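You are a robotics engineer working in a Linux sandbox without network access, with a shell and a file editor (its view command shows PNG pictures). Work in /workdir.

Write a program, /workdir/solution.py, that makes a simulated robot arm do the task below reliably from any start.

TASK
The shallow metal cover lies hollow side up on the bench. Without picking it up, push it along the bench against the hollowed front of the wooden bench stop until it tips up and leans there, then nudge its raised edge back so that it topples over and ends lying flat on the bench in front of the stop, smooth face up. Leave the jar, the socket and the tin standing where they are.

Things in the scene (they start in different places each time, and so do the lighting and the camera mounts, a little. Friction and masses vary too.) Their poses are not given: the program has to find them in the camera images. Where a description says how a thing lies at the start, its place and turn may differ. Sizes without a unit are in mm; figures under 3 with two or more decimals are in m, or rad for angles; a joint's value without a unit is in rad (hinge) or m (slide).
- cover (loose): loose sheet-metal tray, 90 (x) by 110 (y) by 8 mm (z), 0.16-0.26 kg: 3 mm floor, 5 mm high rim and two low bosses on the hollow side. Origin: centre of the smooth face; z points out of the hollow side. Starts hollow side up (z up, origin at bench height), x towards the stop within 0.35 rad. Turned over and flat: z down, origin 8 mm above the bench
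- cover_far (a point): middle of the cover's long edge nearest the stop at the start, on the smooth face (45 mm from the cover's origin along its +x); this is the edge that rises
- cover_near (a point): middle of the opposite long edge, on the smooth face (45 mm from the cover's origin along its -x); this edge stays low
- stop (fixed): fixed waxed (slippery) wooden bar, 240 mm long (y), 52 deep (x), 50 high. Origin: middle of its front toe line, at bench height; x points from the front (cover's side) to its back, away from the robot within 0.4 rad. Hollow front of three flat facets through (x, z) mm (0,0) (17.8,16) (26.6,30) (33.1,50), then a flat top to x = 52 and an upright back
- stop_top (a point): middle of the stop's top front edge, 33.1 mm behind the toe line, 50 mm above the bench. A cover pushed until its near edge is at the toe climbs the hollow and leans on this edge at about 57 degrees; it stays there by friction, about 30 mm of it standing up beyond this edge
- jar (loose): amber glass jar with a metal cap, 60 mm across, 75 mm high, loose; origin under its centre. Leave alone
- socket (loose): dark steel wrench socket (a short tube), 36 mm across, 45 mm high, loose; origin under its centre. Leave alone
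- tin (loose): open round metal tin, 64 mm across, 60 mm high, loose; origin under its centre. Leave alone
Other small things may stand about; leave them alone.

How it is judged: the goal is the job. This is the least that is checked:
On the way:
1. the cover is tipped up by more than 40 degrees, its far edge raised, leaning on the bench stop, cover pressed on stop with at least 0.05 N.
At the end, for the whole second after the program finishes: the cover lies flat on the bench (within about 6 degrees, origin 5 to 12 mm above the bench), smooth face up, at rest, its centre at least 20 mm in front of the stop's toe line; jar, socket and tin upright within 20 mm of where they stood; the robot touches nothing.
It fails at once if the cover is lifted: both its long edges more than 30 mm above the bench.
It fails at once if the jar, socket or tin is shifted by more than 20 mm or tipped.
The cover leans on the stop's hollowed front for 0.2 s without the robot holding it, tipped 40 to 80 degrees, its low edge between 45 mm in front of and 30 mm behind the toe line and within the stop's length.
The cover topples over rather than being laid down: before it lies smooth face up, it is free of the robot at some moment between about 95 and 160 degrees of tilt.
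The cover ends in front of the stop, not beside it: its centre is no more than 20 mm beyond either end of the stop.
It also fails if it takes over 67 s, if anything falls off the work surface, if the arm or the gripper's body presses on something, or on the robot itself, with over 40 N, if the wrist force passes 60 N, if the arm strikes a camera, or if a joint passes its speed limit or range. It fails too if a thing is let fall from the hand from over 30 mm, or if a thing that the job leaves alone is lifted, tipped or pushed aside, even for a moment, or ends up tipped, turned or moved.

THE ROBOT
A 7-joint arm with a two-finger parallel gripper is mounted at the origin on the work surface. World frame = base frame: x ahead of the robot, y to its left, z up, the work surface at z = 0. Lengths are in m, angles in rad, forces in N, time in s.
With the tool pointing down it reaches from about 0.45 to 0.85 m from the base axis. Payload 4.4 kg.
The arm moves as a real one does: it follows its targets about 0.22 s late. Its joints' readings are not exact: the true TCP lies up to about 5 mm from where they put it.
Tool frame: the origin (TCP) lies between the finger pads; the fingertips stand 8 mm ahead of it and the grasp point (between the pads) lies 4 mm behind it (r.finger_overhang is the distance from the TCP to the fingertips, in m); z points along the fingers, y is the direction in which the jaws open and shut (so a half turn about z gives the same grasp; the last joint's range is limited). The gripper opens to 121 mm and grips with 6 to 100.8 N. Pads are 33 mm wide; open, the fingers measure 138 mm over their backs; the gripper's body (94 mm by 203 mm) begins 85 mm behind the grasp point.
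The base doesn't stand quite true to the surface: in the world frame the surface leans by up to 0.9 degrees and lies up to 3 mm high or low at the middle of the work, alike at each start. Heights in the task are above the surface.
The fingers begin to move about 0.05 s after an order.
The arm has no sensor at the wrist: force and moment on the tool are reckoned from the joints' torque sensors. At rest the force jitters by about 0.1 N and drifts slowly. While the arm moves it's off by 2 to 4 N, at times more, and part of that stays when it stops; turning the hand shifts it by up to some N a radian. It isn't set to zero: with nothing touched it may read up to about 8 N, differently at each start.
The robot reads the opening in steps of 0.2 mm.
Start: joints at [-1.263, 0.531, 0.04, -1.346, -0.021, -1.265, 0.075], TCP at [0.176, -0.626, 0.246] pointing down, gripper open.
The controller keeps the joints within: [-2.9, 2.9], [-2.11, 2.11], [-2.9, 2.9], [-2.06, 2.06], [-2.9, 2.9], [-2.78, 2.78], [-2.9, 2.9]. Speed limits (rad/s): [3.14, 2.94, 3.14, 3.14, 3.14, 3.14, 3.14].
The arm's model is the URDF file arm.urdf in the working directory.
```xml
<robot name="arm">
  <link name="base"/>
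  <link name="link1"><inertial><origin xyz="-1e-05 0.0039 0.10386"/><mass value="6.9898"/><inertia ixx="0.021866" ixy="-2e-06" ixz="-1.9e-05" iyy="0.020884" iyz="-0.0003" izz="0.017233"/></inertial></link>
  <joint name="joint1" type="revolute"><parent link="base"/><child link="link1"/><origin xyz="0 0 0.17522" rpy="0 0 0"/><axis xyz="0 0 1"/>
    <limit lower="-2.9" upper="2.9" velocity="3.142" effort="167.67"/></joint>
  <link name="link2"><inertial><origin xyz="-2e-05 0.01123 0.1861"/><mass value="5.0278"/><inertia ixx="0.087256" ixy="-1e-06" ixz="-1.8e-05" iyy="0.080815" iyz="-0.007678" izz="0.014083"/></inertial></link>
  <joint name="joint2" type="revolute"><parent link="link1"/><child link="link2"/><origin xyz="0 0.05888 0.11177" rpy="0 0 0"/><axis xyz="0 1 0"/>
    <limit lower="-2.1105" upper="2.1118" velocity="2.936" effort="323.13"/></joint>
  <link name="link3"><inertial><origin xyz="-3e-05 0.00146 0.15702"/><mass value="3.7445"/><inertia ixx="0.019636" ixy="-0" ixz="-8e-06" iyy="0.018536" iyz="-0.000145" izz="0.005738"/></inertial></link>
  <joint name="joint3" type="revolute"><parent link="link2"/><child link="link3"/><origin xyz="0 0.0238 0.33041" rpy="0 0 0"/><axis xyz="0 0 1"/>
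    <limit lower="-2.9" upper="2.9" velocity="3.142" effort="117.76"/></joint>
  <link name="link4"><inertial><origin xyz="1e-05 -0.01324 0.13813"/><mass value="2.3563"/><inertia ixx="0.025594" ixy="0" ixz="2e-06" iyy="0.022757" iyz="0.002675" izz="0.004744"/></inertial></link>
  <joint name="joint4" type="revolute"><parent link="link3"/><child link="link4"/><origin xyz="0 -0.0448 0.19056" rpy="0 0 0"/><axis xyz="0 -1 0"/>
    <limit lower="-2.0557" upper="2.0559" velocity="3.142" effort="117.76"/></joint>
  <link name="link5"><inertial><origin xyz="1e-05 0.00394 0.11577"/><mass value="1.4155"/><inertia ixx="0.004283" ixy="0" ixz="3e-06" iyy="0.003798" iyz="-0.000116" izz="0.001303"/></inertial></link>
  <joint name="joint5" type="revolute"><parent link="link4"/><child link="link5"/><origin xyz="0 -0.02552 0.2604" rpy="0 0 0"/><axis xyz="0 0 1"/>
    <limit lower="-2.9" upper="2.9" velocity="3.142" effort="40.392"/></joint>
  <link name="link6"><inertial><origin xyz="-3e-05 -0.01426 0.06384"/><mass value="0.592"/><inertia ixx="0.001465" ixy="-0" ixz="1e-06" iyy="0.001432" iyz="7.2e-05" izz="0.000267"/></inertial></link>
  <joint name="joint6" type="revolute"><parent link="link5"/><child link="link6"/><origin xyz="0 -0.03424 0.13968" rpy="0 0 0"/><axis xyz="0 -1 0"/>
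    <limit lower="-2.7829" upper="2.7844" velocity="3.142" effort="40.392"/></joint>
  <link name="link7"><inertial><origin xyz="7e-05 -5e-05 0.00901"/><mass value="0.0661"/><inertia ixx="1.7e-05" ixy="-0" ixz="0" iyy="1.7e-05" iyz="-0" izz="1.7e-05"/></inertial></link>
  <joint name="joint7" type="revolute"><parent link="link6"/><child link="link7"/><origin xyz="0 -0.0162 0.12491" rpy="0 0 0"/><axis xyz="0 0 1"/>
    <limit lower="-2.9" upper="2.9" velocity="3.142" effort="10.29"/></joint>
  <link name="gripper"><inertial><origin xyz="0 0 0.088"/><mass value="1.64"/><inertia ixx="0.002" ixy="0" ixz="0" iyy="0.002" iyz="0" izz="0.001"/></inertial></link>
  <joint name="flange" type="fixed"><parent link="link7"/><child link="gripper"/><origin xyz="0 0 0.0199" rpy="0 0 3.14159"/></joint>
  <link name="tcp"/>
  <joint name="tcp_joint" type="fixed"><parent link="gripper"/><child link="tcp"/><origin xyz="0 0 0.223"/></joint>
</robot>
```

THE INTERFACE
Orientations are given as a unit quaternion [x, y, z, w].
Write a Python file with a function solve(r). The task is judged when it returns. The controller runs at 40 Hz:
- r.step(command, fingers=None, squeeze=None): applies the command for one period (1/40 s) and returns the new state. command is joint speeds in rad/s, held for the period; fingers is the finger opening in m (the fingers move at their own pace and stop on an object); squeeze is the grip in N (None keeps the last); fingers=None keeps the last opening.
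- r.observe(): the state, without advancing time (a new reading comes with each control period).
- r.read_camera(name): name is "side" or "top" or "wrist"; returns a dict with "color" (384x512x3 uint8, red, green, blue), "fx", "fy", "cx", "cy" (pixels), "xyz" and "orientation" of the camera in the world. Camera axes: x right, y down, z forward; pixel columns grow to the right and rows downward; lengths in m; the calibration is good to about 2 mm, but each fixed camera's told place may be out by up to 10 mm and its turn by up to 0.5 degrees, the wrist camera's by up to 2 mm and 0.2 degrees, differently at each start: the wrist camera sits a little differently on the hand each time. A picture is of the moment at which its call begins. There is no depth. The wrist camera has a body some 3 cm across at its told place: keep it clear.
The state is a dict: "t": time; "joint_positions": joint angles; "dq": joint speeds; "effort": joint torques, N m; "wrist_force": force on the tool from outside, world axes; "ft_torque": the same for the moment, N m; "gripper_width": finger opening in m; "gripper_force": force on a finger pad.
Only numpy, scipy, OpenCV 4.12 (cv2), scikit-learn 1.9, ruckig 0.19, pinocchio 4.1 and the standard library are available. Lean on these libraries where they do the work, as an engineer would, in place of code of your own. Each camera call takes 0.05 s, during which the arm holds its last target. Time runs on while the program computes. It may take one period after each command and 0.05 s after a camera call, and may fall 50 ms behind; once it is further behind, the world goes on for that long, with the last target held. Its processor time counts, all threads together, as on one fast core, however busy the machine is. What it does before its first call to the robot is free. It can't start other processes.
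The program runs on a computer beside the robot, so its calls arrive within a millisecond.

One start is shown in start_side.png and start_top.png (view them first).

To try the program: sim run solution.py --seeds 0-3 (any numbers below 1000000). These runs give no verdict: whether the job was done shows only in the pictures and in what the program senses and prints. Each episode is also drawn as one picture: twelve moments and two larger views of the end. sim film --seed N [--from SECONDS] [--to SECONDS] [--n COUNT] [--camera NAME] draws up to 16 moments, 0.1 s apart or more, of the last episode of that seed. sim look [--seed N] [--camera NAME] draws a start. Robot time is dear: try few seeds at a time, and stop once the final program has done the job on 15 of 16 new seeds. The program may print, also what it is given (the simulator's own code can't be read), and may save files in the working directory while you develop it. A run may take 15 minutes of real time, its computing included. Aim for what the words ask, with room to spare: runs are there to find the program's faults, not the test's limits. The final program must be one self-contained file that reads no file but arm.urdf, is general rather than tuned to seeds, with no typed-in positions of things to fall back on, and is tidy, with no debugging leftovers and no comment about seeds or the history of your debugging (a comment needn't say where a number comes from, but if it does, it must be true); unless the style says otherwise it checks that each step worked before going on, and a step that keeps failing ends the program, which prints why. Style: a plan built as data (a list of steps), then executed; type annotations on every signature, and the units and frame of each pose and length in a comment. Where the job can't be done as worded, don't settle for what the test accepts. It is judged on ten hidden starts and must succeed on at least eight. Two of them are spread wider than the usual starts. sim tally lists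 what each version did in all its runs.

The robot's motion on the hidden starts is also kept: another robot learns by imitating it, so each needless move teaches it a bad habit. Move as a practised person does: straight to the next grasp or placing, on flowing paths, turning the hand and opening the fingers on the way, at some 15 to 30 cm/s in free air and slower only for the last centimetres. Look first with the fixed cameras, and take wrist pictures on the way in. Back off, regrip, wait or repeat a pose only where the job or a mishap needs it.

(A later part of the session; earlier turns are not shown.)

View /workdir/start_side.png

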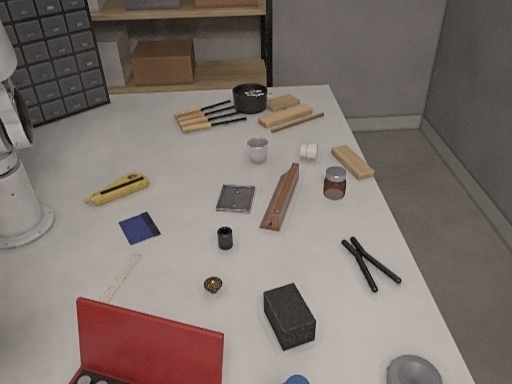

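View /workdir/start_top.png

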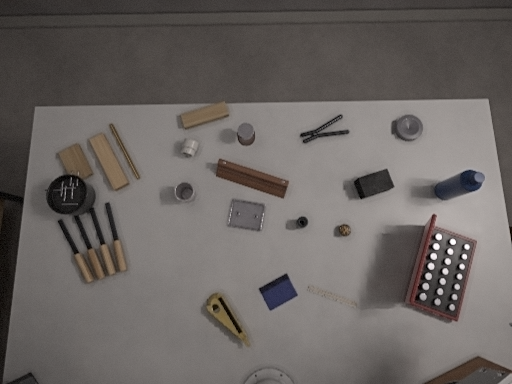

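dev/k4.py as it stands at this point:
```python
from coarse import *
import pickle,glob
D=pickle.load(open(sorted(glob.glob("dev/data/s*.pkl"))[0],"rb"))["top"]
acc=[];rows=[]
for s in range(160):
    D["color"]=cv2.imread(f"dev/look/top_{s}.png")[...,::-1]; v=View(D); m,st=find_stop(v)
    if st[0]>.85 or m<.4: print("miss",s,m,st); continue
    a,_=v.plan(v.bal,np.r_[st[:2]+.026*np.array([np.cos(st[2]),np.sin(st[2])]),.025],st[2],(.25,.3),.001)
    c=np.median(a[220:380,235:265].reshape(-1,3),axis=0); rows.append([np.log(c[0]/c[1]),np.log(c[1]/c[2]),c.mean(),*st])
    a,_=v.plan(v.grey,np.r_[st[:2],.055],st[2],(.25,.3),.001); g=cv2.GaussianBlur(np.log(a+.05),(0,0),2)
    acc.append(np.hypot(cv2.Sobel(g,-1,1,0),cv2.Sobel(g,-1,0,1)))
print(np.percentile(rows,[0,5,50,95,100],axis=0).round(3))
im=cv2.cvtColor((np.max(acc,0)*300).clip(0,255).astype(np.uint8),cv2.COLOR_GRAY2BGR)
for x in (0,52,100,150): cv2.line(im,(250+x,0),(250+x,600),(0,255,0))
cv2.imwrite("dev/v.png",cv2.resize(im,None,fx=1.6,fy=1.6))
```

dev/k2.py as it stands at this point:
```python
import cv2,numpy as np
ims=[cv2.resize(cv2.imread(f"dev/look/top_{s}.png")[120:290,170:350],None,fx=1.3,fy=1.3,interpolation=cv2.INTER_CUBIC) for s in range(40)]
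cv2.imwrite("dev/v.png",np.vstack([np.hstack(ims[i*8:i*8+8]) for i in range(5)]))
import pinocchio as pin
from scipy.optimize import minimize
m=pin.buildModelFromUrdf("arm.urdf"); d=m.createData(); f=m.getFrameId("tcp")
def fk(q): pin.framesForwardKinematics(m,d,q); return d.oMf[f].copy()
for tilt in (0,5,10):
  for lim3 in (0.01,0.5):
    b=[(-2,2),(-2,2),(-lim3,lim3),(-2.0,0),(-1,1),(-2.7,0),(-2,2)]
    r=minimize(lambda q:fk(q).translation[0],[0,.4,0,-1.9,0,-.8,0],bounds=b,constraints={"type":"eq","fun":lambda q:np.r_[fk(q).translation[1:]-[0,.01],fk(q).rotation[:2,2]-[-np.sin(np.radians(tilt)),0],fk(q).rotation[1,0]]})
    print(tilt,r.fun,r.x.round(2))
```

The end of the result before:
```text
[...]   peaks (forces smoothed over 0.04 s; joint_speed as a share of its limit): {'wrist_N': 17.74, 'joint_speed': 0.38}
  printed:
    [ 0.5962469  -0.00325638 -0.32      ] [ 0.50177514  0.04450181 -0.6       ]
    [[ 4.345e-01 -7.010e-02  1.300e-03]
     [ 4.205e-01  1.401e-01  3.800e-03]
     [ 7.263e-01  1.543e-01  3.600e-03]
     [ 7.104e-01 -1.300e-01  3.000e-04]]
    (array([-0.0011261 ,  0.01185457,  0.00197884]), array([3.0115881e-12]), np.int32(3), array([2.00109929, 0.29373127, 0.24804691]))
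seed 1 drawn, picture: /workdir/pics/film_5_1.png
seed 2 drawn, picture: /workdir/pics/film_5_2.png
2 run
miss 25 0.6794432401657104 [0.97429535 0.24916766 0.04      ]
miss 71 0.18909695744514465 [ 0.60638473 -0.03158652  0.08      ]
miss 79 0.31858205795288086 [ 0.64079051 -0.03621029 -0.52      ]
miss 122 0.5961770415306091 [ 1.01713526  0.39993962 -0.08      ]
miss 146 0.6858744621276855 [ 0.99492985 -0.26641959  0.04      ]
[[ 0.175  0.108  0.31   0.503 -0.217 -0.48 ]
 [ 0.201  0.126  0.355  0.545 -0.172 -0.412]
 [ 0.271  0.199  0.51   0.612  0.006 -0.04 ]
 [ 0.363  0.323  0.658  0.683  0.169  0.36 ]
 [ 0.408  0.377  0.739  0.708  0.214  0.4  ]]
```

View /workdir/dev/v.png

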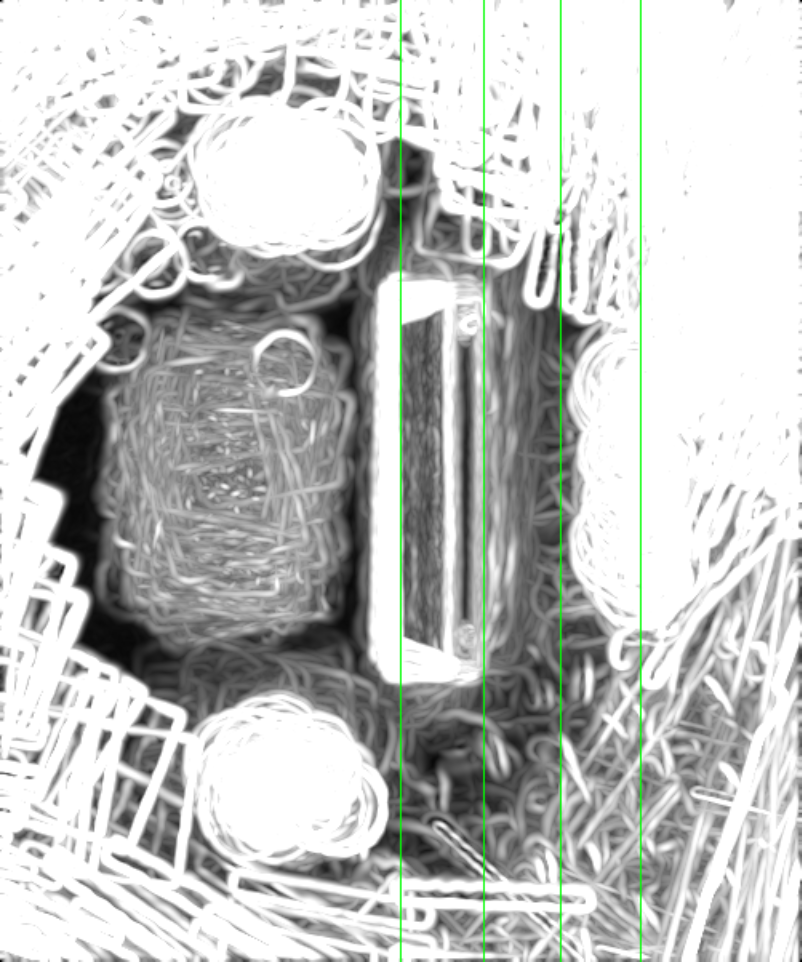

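```bash
cd /workdir; cat > solution.py <<'E'
"""Turn a metal cover over: push it up a bench stop until it leans, then topple it back.

Lengths are in m, angles in rad, forces in N and times in s. Frames:
  world  the robot's base frame.
  stop   origin in the middle of the toe line, x from the stop's front to its back, z up.
  cover  origin in the middle of its low edge (the edge nearest the robot), x towards the stop.
A hand pose is [x, y, z, yaw, pitch, swivel]: the point midway between the fingertips (m, world),
the heading of the camera's side of the hand (rad, world), the hand's forward lean from straight
down (rad) and the angle of joint 3 (rad), which swings the elbow aside.
"""
from __future__ import annotations

from collections import deque
from collections.abc import Callable
from dataclasses import dataclass, replace
from typing import Any

import cv2
import numpy as np
import pinocchio as pin
from numpy.typing import ArrayLike, NDArray
from scipy.interpolate import BPoly
from scipy.spatial.transform import Rotation
from scipy.stats import siegelslopes

Array = NDArray[np.floating]

# The things (m, each in its own frame).
COVER_LENGTH, COVER_WIDTH, COVER_HEIGHT, COVER_RIM = 0.090, 0.110, 0.008, 0.004
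STOP_LENGTH, STOP_DEPTH, STOP_HEIGHT = 0.240, 0.052, 0.050
STOP_FRONT = np.array([[0.0, 0.0], [0.0178, 0.016], [0.0266, 0.030], [0.0331, 0.050]])  # (x, z)

# The robot.
PERIOD = 1 / 40  # s
TIP_HALF_WIDTH = 0.016  # m, tool frame: from the middle of a fingertip to its front or back
TIP_LEVER = 0.231  # m, tool frame: from the flange to the fingertips
JOINT_RANGE = np.array([2.9, 2.11, 2.9, 2.06, 2.9, 2.78, 2.9]) - 0.02  # rad, either way
JOINT_SPEED = 2.0  # rad/s
ELBOW_FOLD = 1.97  # rad: the most that joint 4 is planned to fold
FORCE_LIMIT = 35.0  # N: any move ends at this load

# The method.
OPENING = 0.060  # m: two spread fingertips keep the cover square to the hand
PUSH_PITCH = 0.14  # rad: makes the fingertips' front corners their lowest and foremost points
LANDING_GAP = 0.010  # m, cover frame: the fingertips come down this far behind the low edge
PUSH_HEIGHT = 0.002  # m above the bench: below the rim even when the cover leans
SLOW_HEIGHT = 0.010  # m, world: the bench is felt for from here down
CLEAR_HEIGHT = 0.105  # m above the bench: fingertips here pass over the cover and its neighbours
HOOK_GAP, HOOK_DEPTH = 0.006, 0.012  # m: fingertips behind and below the raised edge
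TOPPLE_TILT = np.radians(104)  # the cover is past its balance from about 97 degrees
FREE_SPEED, NEAR_SPEED, PUSH_SPEED, SEAT_SPEED, FEEL_SPEED = 0.28, 0.16, 0.06, 0.02, 0.008  # m/s
TOUCH_FORCE, SEAT_FORCE = 3.5, 5.0  # N: the rise that tells of the bench, and of the toe
ATTEMPTS = 3
LAST_START = 48.0  # s: an attempt begun later would not end in time


class StepFailed(Exception):
    """A step did not have the effect it should have had."""


# ---------------------------------------------------------------- geometry


@dataclass(frozen=True)
class Frame:
    """A frame whose y axis is level."""

    origin: Array  # m, world
    yaw: float  # rad, world
    tilt: float = 0.0  # rad: the rise of its x axis

    @property
    def axes(self) -> Array:
        """Its axes as columns, in the world."""
        return pin.rpy.rpyToMatrix(0.0, -float(self.tilt), float(self.yaw))

    def at(self, x: float, y: float, z: float) -> Array:
        """A point of this frame (m) in the world (m)."""
        return self.origin + self.axes @ (x, y, z)

    def local(self, point: Array) -> Array:
        """A point of the world (m) in this frame (m)."""
        return (point - self.origin) @ self.axes

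    def moved(self, x: float, y: float, z: float, turn: float = 0.0) -> Frame:
        """This frame shifted along its own axes (m), then turned about the vertical (rad)."""
        return Frame(self.at(x, y, z), self.yaw + turn, self.tilt)


def resting_tilt(low_edge: float) -> float:
    """The tilt (rad) of a cover on the stop, given the x of its low edge (m, stop frame)."""
    z = np.linspace(0.0, STOP_HEIGHT, 101)
    run = np.interp(z, STOP_FRONT[:, 1], STOP_FRONT[:, 0]) - low_edge
    return float(np.arctan2(z, run)[np.hypot(run, z) <= COVER_LENGTH].max(initial=0.0))


def hand_pose(frame: Frame, x: float, z: float, pitch: float, swivel: float) -> Array:
    """The hand pose that faces along a level frame with the fingertips at (x, 0, z) in it (m)."""
    return np.array([*frame.at(x, 0.0, z), frame.yaw, pitch, swivel])


# ---------------------------------------------------------------- vision


class Picture:
    """A camera picture, balanced so that the bench is neutral, and the camera's geometry."""

    def __init__(self, shot: dict[str, Any]) -> None:
        colour = shot["color"].astype(np.float32) + 4.0
        bench = np.median(colour[64:256:4, 64:448:4].reshape(-1, 3), axis=0)
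        red, green, blue = cv2.split(cv2.log(colour / bench))
        self.shade = (red + green + blue) / 3  # log brightness
        self.warmth = red - blue  # zero on grey things and in shadows, high on wood
        lens = np.array([[shot["fx"], 0, shot["cx"]], [0, shot["fy"], shot["cy"]], [0, 0, 1]])
        self.projection = lens @ Rotation.from_quat(shot["orientation"]).as_matrix().T
        self.eye = np.asarray(shot["xyz"])  # m, world

    def rectify(self, image: Array, plane: Frame, half: tuple[int, int], cell: float) -> Array:
        """Resample onto a frame's xy plane: columns along x, rows along y, origin in the middle.

        half counts the cells on each side of the origin; cell is their size (m).
        """
        corner = plane.at(-half[0] * cell, -half[1] * cell, 0.0)
        homography = self.projection @ np.c_[cell * plane.axes[:, :2], corner - self.eye]
        return cv2.warpPerspective(
            image, homography, (2 * half[0] + 1, 2 * half[1] + 1),
            flags=cv2.INTER_LINEAR | cv2.WARP_INVERSE_MAP, borderMode=cv2.BORDER_REPLICATE)


@dataclass(frozen=True)
class Match:
    """Where a shape fits a picture best, and how well."""

    score: float
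    frame: Frame


def box_mean(image: Array, x: float, y: float, cell: float) -> Array:
    """The mean over a box of x by y (m) about each cell (m) of a rectified image."""
    return cv2.blur(image, (round(x / cell) | 1, round(y / cell) | 1))


def peak(scores: Array, plane: Frame, cell: float) -> Match:
    """The best cell (m) of a map of scores centred on a frame."""
    _, score, _, (column, row) = cv2.minMaxLoc(scores)
    rows, columns = scores.shape
    return Match(score, plane.moved((column - columns // 2) * cell, (row - rows // 2) * cell, 0.0))


def best(matches: list[Match]) -> Match:
    """The match with the highest score."""
    return max(matches, key=lambda match: match.score)


def find_stop(picture: Picture) -> Match:
    """Search the arm's reach for a wooden bar of the stop's size with bare bench around it."""
    cell, margin = 0.004, 0.040  # m
    wood = np.clip((picture.warmth - 0.10) / 0.12, 0.0, 1.0)
    share = STOP_DEPTH * STOP_LENGTH / ((STOP_DEPTH + margin) * (STOP_LENGTH + margin))
    matches = []
    for yaw in np.arange(-0.8, 0.81, 0.025):
        plane = Frame(np.array([0.65, 0.0, STOP_HEIGHT / 2]), yaw)  # the middle of the reach
        flat = picture.rectify(wood, plane, (75, 110), cell)
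        inside = box_mean(flat, STOP_DEPTH, STOP_LENGTH, cell)
        wider = box_mean(flat, STOP_DEPTH + margin, STOP_LENGTH + margin, cell)
        around = (wider - share * inside) / (1 - share)
        matches.append(peak((inside - around)[15:-15, 25:-25], plane, cell))
    bar = best(matches)
    return Match(bar.score, bar.frame.moved(-STOP_DEPTH / 2, 0.0, -STOP_HEIGHT / 2))


def fit_toe_line(picture: Picture, stop: Frame, hidden: float) -> Frame:
    """Move the stop's frame onto the toe line seen beside a cover at y = hidden (m, stop frame)."""
    cell, half = 0.001, (20, 110)  # m, cells
    warmth = box_mean(picture.rectify(picture.warmth, stop, half, cell), 0.003, 0.005, cell)
    rise = warmth[:, 4:] - warmth[:, :-4]
    x = (rise.argmax(axis=1) + 2 - half[0]) * cell
    y = (np.arange(len(x)) - half[1]) * cell
    seen = (rise.max(axis=1) > 0.1) & (np.abs(y - hidden) > COVER_WIDTH / 2 + 0.012)
    if seen.sum() >= 40:
        slope, offset = siegelslopes(x[seen], y[seen])
        seen &= np.abs(x - offset - slope * y) < 0.002
    if seen.sum() < 40:
        raise StepFailed("the wrist camera does not see the stop's toe line")
    slope, offset = np.polyfit(y[seen], x[seen], 1)
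    return stop.moved(offset, 0.0, 0.0, turn=-np.arctan(slope))


def match_outline(picture: Picture, cover: Frame, reach: tuple[float, float], cell: float) -> Match:
    """Slide the outline of the cover's upper face by up to reach (m, cover frame x and y).

    The score is the geometric mean of the contrast across the four sides, so all must show.
    """
    dx, dy = round(COVER_LENGTH / 2 / cell), round(COVER_WIDTH / 2 / cell)
    nx, ny = round(reach[0] / cell), round(reach[1] / cell)
    face = cover.moved(COVER_LENGTH / 2, 0.0, COVER_HEIGHT)
    flat = picture.rectify(picture.shade, face, (nx + dx, ny + dy), cell)
    across_x = np.abs(box_mean(cv2.Sobel(flat, -1, 1, 0), 0.0, 0.3 * COVER_WIDTH, cell))
    across_y = np.abs(box_mean(cv2.Sobel(flat, -1, 0, 1), 0.3 * COVER_LENGTH, 0.0, cell))
    ends = box_mean(np.minimum(across_x, 1.0), 3 * cell, 0.6 * COVER_WIDTH, cell)[dy:-dy]
    sides = box_mean(np.minimum(across_y, 1.0), 0.6 * COVER_LENGTH, 3 * cell, cell)[:, dx:-dx]
    product = ends[:, :-2 * dx] * ends[:, 2 * dx:] * sides[:-2 * dy] * sides[2 * dy:]
    return peak(np.maximum(product, 0.0) ** 0.25, cover, cell)


def find_flat_cover(picture: Picture, guess: Frame, reach: float, turn: float, cell: float) -> Match:
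    """Search for the cover lying flat, within reach (m) and turn (rad) of a guess."""
    middle = guess.moved(COVER_LENGTH / 2, 0.0, 0.0)
    guesses = [middle.moved(0.0, 0.0, 0.0, angle).moved(-COVER_LENGTH / 2, 0.0, 0.0)
               for angle in np.arange(-turn, turn + 1e-6, 0.025)]
    return best([match_outline(picture, cover, (reach, reach), cell) for cover in guesses])


def find_leaning_cover(picture: Picture, stop: Frame, side: float) -> Match:
    """Search the ways the cover can rest on the stop, near y = side (m, stop frame)."""
    guesses = [replace(stop.moved(x, side, 0.0), tilt=resting_tilt(x))
               for x in np.arange(-COVER_LENGTH, 0.005, 0.002)]
    return best([match_outline(picture, cover, (0.0, 0.025), 0.001) for cover in guesses])


def rim_contrast(picture: Picture, cover: Frame) -> float:
    """The contrast just inside the cover's outline: a rim shows there, a smooth face has none."""
    cell = 0.001  # m
    half = (round(COVER_LENGTH / 2 / cell), round(COVER_WIDTH / 2 / cell))
    face = cover.moved(COVER_LENGTH / 2, 0.0, COVER_HEIGHT)
    flat = picture.rectify(picture.shade, face, half, cell)
    inset = round(COVER_RIM / cell)
    spans = []
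    for profile in (flat[15:-15].mean(axis=0), flat[:, 15:-15].mean(axis=1)):
        for inwards in (profile, profile[::-1]):
            spans.append(np.abs(np.diff(inwards[inset:3 * inset])).max())
    return float(np.median(spans))


# ---------------------------------------------------------------- motion

Guard = Callable[["Arm"], bool]


class Arm:
    """Leads the hand along curves.

    A lead point runs along each curve and the arm is sent to a running average of it, so that one
    move flows into the next.
    """

    BLEND = np.hanning(14)[1:-1] / np.hanning(14).sum()
    FREE_JOINTS = [0, 1, 3, 4, 5, 6]

    def __init__(self, robot: Any) -> None:
        self.model = pin.buildModelFromUrdf("arm.urdf")
        self.data = self.model.createData()
        self.tcp = self.model.getFrameId("tcp")
        self.robot = robot
        self.states = deque([robot.observe()], maxlen=20)
        self.target = np.array(self.states[-1]["joint_positions"])  # rad
        self.leads = deque([self.pose] * len(self.BLEND), maxlen=len(self.BLEND))
        self.unloaded = np.array(self.states[-1]["wrist_force"])  # N, world

    @property
    def lead(self) -> Array:
        """The hand pose that the last move has reached."""
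        return self.leads[-1]

    @property
    def pose(self) -> Array:
        """The hand pose that the joints report."""
        joints = np.asarray(self.states[-1]["joint_positions"])
        tcp = self._tcp(joints)
        _, pitch, yaw = pin.rpy.matrixToRpy(tcp.rotation)
        tips = tcp.translation + self.robot.finger_overhang * tcp.rotation[:, 2]
        return np.array([*tips, yaw, pitch, joints[2]])

    def _tcp(self, joints: Array) -> pin.SE3:
        """The tool frame in the world (m) at these joint angles (rad)."""
        pin.framesForwardKinematics(self.model, self.data, joints)
        return self.data.oMf[self.tcp]

    def joints_for(self, pose: Array, seed: Array, iterations: int) -> Array:
        """The joint angles (rad) of a hand pose, by Newton's method from nearby ones."""
        turn = pin.rpy.rpyToMatrix(np.pi, pose[4], pose[3])
        place = pose[:3] - self.robot.finger_overhang * turn[:, 2]
        joints = seed.copy()
        joints[2] = pose[5]
        for _ in range(iterations):
            tcp = self._tcp(joints)
            error = np.r_[place - tcp.translation, pin.log3(turn @ tcp.rotation.T)]
            jacobian = pin.computeFrameJacobian(
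                self.model, self.data, joints, self.tcp, pin.LOCAL_WORLD_ALIGNED)
            change = np.linalg.solve(jacobian[:, self.FREE_JOINTS], error)
            joints[self.FREE_JOINTS] += change / max(1.0, np.abs(change).max() / 0.3)
        return joints

    def swivel_for(self, pose: Array) -> float:
        """The least swivel (rad) that reaches a hand pose without folding the elbow too far."""
        joints = self.target
        for swivel in np.arange(0.0, -1.5, -0.05):
            joints = self.joints_for(np.r_[pose[:5], swivel], joints, 12)
            if abs(joints[3]) < ELBOW_FOLD:
                return float(swivel)
        raise StepFailed("the cover lies too near the robot's base")

    def rise(self, key: str) -> Array:
        """How much the wrist's force (N, world) or moment (N m, world) has just risen."""
        readings = np.array([state[key] for state in self.states])
        return readings[-1] - np.median(readings[:-4], axis=0)

    def _tick(self, lead: Array) -> None:
        """One control period, with the lead point at this hand pose."""
        self.leads.append(lead)
        joints = self.joints_for(self.BLEND @ np.array(self.leads), self.target, 3)
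        if np.any(np.abs(joints) > JOINT_RANGE):
            raise StepFailed("the move would leave a joint's range")
        speeds = (joints - self.target) / PERIOD
        speeds /= max(1.0, np.abs(speeds).max() / JOINT_SPEED)
        self.target = self.target + speeds * PERIOD
        self.states.append(self.robot.step(speeds, fingers=OPENING))

    def halt(self) -> None:
        """Give up the rest of a move: send the arm to where it is now."""
        self.leads.extend([self.pose] * len(self.BLEND))

    def settle(self, periods: int = 20) -> None:
        """Let the arm catch up with the lead point."""
        for _ in range(periods):
            self._tick(self.lead)

    def follow(self, poses: ArrayLike, speed: tuple[float, float], guard: Guard | None) -> bool:
        """Run the Bezier curve of these control hand poses, from one speed to another (m/s).

        Returns whether the guard ended the move.
        """
        curve = BPoly(np.vstack([self.lead, poses])[:, None], [0, 1])(np.linspace(0, 1, 100))
        run = np.r_[0.0, np.cumsum(np.linalg.norm(np.diff(curve[:, :3], axis=0), axis=1))]
        periods = max(1, round(run[-1] / np.mean(speed) / PERIOD))
        strides = np.cumsum(np.linspace(*speed, periods))
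        for distance in strides / strides[-1] * run[-1]:
            self._tick(np.array([np.interp(distance, run, axis) for axis in curve.T]))
            if guard is not None and guard(self):
                self.halt()
                return True
            if np.linalg.norm(self.states[-1]["wrist_force"] - self.unloaded) > FORCE_LIMIT:
                self.halt()
                raise StepFailed("the hand ran into something")
        return False


def bench_felt(arm: Arm) -> bool:
    """Whether the fingertips have just met the bench."""
    return bool(arm.rise("wrist_force")[2] > TOUCH_FORCE)


def toe_felt(arm: Arm) -> bool:
    """Whether the cover has just come up against the toe; the moment is quieter than the force."""
    yaw = arm.lead[3]
    return bool(arm.rise("ft_torque") @ (-np.sin(yaw), np.cos(yaw), 0.0) > SEAT_FORCE * TIP_LEVER)


# ---------------------------------------------------------------- the job


class Job:
    """What is known about the scene, with the curves and the looks that the plan is made of."""

    stop: Frame
    cover: Frame
    swivel: float  # rad

    def __init__(self, robot: Any) -> None:
        self.robot = robot
        self.arm = Arm(robot)

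    def picture(self, camera: str) -> Picture:
        """A new picture from the named camera."""
        return Picture(self.robot.read_camera(camera))

    @property
    def lane(self) -> Frame:
        """The stop's frame, shifted along the toe line to where the cover is to meet it."""
        room = (STOP_LENGTH - COVER_WIDTH) / 2  # m
        return self.stop.moved(0.0, np.clip(self.stop.local(self.cover.origin)[1], -room, room), 0.0)

    def pushing(self, edge: Frame, x: float, z: float = PUSH_HEIGHT) -> Array:
        """The hand pose that has the fingertips' front corners at (x, 0, z) in a frame (m)."""
        return hand_pose(edge, x - TIP_HALF_WIDTH * np.cos(PUSH_PITCH),
                         z + TIP_HALF_WIDTH * np.sin(PUSH_PITCH), PUSH_PITCH, self.swivel)

    def pulling(self, x: float, z: float) -> Array:
        """The upright hand pose that has the fingertips' back corners at (x, z) in the lane (m)."""
        return hand_pose(self.lane, x + TIP_HALF_WIDTH, z, 0.0, self.swivel)

    def raised_edge(self, tilt: float) -> tuple[float, float]:
        """The (x, z) of the raised edge (m, stop frame) with the cover tipped to a tilt (rad)."""
        low_edge = self.stop.local(self.cover.origin)[0]
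        return low_edge + COVER_LENGTH * np.cos(tilt), COVER_LENGTH * np.sin(tilt)

    # Looks and checks.

    def survey(self) -> None:
        """Find the stop, and the cover in front of it, with the overhead camera."""
        picture = self.picture("top")
        stop = find_stop(picture)
        if stop.score < 0.4:
            raise StepFailed("the overhead camera does not see the stop")
        cover = find_flat_cover(picture, stop.frame.moved(-0.160, 0.0, 0.0), 0.075, 0.7, 0.002)
        if cover.score < 0.2:
            raise StepFailed("the overhead camera does not see the cover")
        self.stop, self.cover, self.swivel = stop.frame, cover.frame, 0.0
        self.swivel = self.arm.swivel_for(self.pushing(self.cover, -LANDING_GAP - 0.015))

    def sight_cover(self) -> None:
        """Place the cover with the wrist camera; the stop takes the same correction."""
        cover = find_flat_cover(self.picture("wrist"), self.cover, 0.030, 0.1, 0.001)
        if cover.score < 0.15:
            raise StepFailed("the wrist camera does not see the cover")
        shift = cover.frame.at(COVER_LENGTH / 2, 0, 0) - self.cover.at(COVER_LENGTH / 2, 0, 0)
        self.stop, self.cover = replace(self.stop, origin=self.stop.origin + shift), cover.frame

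    def note_bench(self) -> None:
        """Take the bench's height from the fingertips that rest on it."""
        height = self.arm.pose[2] - TIP_HALF_WIDTH * np.sin(PUSH_PITCH)  # m, world
        self.stop = self.stop.moved(0.0, 0.0, height - self.stop.origin[2])
        self.cover = self.cover.moved(0.0, 0.0, height - self.cover.origin[2])

    def sight_toe(self) -> None:
        """Place the toe line with the wrist camera, now that the cover moves with the hand."""
        hand = self.arm.pose[:3]
        self.stop = fit_toe_line(self.picture("wrist"), self.stop, self.stop.local(hand)[1])
        self.cover = self.stop.moved(0.0, self.stop.local(self.arm.lead[:3])[1], 0.0)

    def check_leaning(self) -> None:
        """See that the cover has stayed up on its own, and where its raised edge is."""
        side = self.stop.local(self.cover.origin)[1]
        cover = find_leaning_cover(self.picture("wrist"), self.stop, side)
        self.cover = cover.frame
        if cover.score < 0.15 or cover.frame.tilt < np.radians(45):
            raise StepFailed("the cover does not lean on the stop")

    def check_turned(self) -> None:
        """See that the cover lies flat in front of the stop with its smooth face up."""
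        picture = self.picture("wrist")
        guess = self.lane.moved(-COVER_LENGTH - COVER_HEIGHT, 0.0, 0.0)
        cover = find_flat_cover(picture, guess, 0.040, 0.3, 0.001)
        if cover.score < 0.1:
            raise StepFailed("the cover does not lie flat in front of the stop")
        if rim_contrast(picture, cover.frame) > 0.04:
            raise StepFailed("the cover lies hollow side up")

    # Curves: each gives the control hand poses that follow the hand's present one.

    def way_in(self) -> list[Array]:
        """High over the bench's clutter to where the wrist camera has the whole cover in view."""
        over = hand_pose(self.cover, -0.020, 0.135, 0.0, self.swivel)
        before = over + 0.35 * (self.arm.lead - over)
        before[2:] = max(self.arm.lead[2], over[2]), *over[3:]
        return [before, over]

    def way_down(self) -> list[Array]:
        """Down behind the cover's low edge."""
        return [self.pushing(self.cover, -LANDING_GAP, z) for z in (0.085, 0.030)]

    def near_bench(self) -> list[Array]:
        """On down to just above the highest that the bench can be."""
        return [self.pushing(self.cover, -LANDING_GAP, SLOW_HEIGHT - self.cover.origin[2])]

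    def onto_bench(self) -> list[Array]:
        """On down to the lowest that the bench can be."""
        return [self.pushing(self.cover, -LANDING_GAP, -SLOW_HEIGHT - self.cover.origin[2])]

    def off_bench(self) -> list[Array]:
        """Just clear of the bench and up to the cover."""
        return [self.pushing(self.cover, x) for x in (-LANDING_GAP, -0.002)]

    def square_up(self) -> list[Array]:
        """Steer the cover square to the stop and push its far edge onto the first facet."""
        start = self.stop.local(self.cover.origin)[0]
        end = max(-0.075, start + 0.010)  # m, stop frame
        ahead = self.cover.moved((end - start) / 2, 0.0, 0.0)
        self.cover = replace(ahead, yaw=self.stop.yaw)
        return [self.pushing(replace(ahead, yaw=self.stop.yaw), 0.0), self.pushing(self.lane, end)]

    def up_the_hollow(self) -> list[Array]:
        """Push until the low edge is a little short of the toe."""
        return [self.pushing(self.lane, x) for x in (-0.050, -0.016)]

    def into_toe(self) -> list[Array]:
        """Push a little further than the toe will let the cover go."""
        return [self.pushing(self.lane, 0.002)]

    def let_go(self) -> list[Array]:
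        """Ease off the rim before rising, so as not to drag the low edge up."""
        return [self.pushing(self.lane, -0.015), self.pushing(self.lane, -0.017, 0.012)]

    def way_up(self) -> list[Array]:
        """Up in front of the leaning cover."""
        return [self.pushing(self.lane, -0.017, 0.040), self.pushing(self.lane, 0.0, 0.070)]

    def way_over(self) -> list[Array]:
        """Over the raised edge and down behind it."""
        x, z = self.raised_edge(self.cover.tilt)
        return [self.pulling(x - 0.060, z + 0.030), self.pulling(x + HOOK_GAP + 0.004, z + 0.045),
                self.pulling(x + HOOK_GAP + 0.002, z + 0.010),
                self.pulling(x + HOOK_GAP, z - HOOK_DEPTH)]

    def draw_back(self) -> list[Array]:
        """Along the arc of the raised edge, until the cover is past its balance."""
        x, z = self.raised_edge(self.cover.tilt)
        end_x, end_z = self.raised_edge(TOPPLE_TILT)
        return [self.pulling(x - 0.004, z - HOOK_DEPTH - 0.002),
                self.pulling(x / 2, COVER_LENGTH - HOOK_DEPTH / 2),
                self.pulling(end_x, end_z - HOOK_DEPTH / 2)]

    def way_out(self) -> list[Array]:
        """Up from the falling cover to where the wrist camera sees all of it."""
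        return [self.pulling(-0.045, CLEAR_HEIGHT), self.pulling(-0.105, 0.150)]


# ---------------------------------------------------------------- the plan


@dataclass(frozen=True)
class Move:
    """Run a curve. A guarded move has to be ended by its guard."""

    name: str
    curve: Callable[[Job], list[Array]]
    speed: tuple[float, float]  # m/s at its start and at its end
    guard: Guard | None = None

    def run(self, job: Job) -> None:
        """Do the move."""
        felt = job.arm.follow(self.curve(job), self.speed, self.guard)
        if self.guard is not None and not felt:
            raise StepFailed("no contact was felt")


@dataclass(frozen=True)
class Sense:
    """Measure or check something, on the move unless the arm has to be at rest."""

    name: str
    action: Callable[[Job], None]
    at_rest: bool = False

    def run(self, job: Job) -> None:
        """Do the measurement."""
        if self.at_rest:
            job.arm.settle()
        self.action(job)


PLAN: list[Move | Sense] = [
    Sense("find the stop and the cover", Job.survey),
    Move("go over the cover", Job.way_in, (FREE_SPEED, FREE_SPEED)),
    Sense("sight the cover", Job.sight_cover),
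    Move("go down behind the cover", Job.way_down, (FREE_SPEED, 0.10)),
    Move("slow down", Job.near_bench, (0.10, FEEL_SPEED)),
    Move("touch the bench", Job.onto_bench, (FEEL_SPEED, FEEL_SPEED), bench_felt),
    Sense("note the bench's height", Job.note_bench),
    Move("go up to the cover", Job.off_bench, (0.04, 0.04)),
    Move("push the cover to the stop", Job.square_up, (0.04, PUSH_SPEED)),
    Sense("sight the toe line", Job.sight_toe),
    Move("push the cover up the hollow", Job.up_the_hollow, (PUSH_SPEED, PUSH_SPEED)),
    Move("seat the cover at the toe", Job.into_toe, (SEAT_SPEED, SEAT_SPEED), toe_felt),
    Move("let go", Job.let_go, (0.03, 0.08)),
    Move("rise", Job.way_up, (NEAR_SPEED, NEAR_SPEED)),
    Sense("check that the cover leans", Job.check_leaning),
    Move("reach behind the raised edge", Job.way_over, (NEAR_SPEED, 0.08)),
    Move("topple the cover", Job.draw_back, (0.04, 0.10)),
    Move("withdraw", Job.way_out, (0.10, NEAR_SPEED)),
    Sense("check that the cover is turned over", Job.check_turned, at_rest=True),
]


def solve(r: Any) -> None:
    """Execute the plan."""
    job = Job(r)
    for step in PLAN:
        try:
            step.run(job)
        except StepFailed as failure:
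            print(f"Could not {step.name}: {failure}.")
            return
    print("The cover lies smooth face up in front of the stop.")
E
cat > dev/k5.py <<'E'
import sys; sys.path.insert(0,".")
from solution import *
import pickle,glob,time
D=pickle.load(open(sorted(glob.glob("dev/data/s*.pkl"))[0],"rb"))["top"]
acc=[];rows=[];near=[];ims={}
for s in range(160):
    D["color"]=cv2.imread(f"dev/look/top_{s}.png")[...,::-1]; t=time.process_time(); p=Picture(D); st=find_stop(p)
    co=find_flat_cover(p, st.frame.moved(-0.160, 0.0, 0.0), 0.075, 0.7, 0.002); t=time.process_time()-t
    rows.append([st.score,co.score,*st.frame.origin[:2],st.frame.yaw,*st.frame.local(co.frame.at(.045,0,0))[:2],co.frame.yaw-st.frame.yaw,np.hypot(*co.frame.origin[:2]),t])
    a=p.rectify(p.shade,co.frame.moved(0,0,.005),(250,300),.001); g=cv2.GaussianBlur(a,(0,0),2); e=np.hypot(cv2.Sobel(g,-1,1,0),cv2.Sobel(g,-1,0,1)); acc.append(e)
    m=np.zeros(e.shape,bool); m[210:390,185:330]=1; m[232:368,238:350]=0
    near.append((e[m]>.25).sum()); ims[s]=p.rectify(D["color"][...,::-1].copy(),st.frame.moved(-.08,0,0),(170,170),.001)
rows=np.array(rows); np.set_printoptions(suppress=True,linewidth=150)
print(np.percentile(rows,[0,2,50,98,100],axis=0).round(3))
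print(np.argsort(rows[:,0])[:5],np.argsort(rows[:,1])[:5])
o=np.argsort(near)[::-1][:10]; print(o,np.array(near)[o])
im=cv2.cvtColor((np.max(acc,0)*300).clip(0,255).astype(np.uint8),cv2.COLOR_GRAY2BGR)
cv2.rectangle(im,(250-42,300-40),(240,340),(0,255,0))
T=np.vstack([np.hstack([ims[k] for k in o[:5]]),np.hstack([ims[k] for k in o[5:]])])
cv2.imwrite("dev/w.png",T); cv2.imwrite("dev/v.png",im)
E
python3 dev/k5.py
```

View /workdir/dev/v.png

View /workdir/dev/w.png

```text
[[ 0.617  0.375  0.503 -0.215 -0.525 -0.129 -0.046 -0.375  0.413  0.074]
 [ 0.726  0.434  0.533 -0.199 -0.445 -0.126 -0.041 -0.35   0.421  0.076]
 [ 0.821  0.601  0.614  0.004 -0.05  -0.104  0.002  0.013  0.478  0.091]
 [ 0.894  0.823  0.701  0.185  0.375 -0.084  0.041  0.325  0.563  0.108]
 [ 0.905  0.914  0.713  0.215  0.4   -0.083  0.044  0.375  0.612  0.111]]
[ 71  79 145 101  66] [ 90   8 125  58 102]
[152 137 113  10  25 144  37 157   5  48] [626 468 337 295 216 190 164 164 152 105]
```

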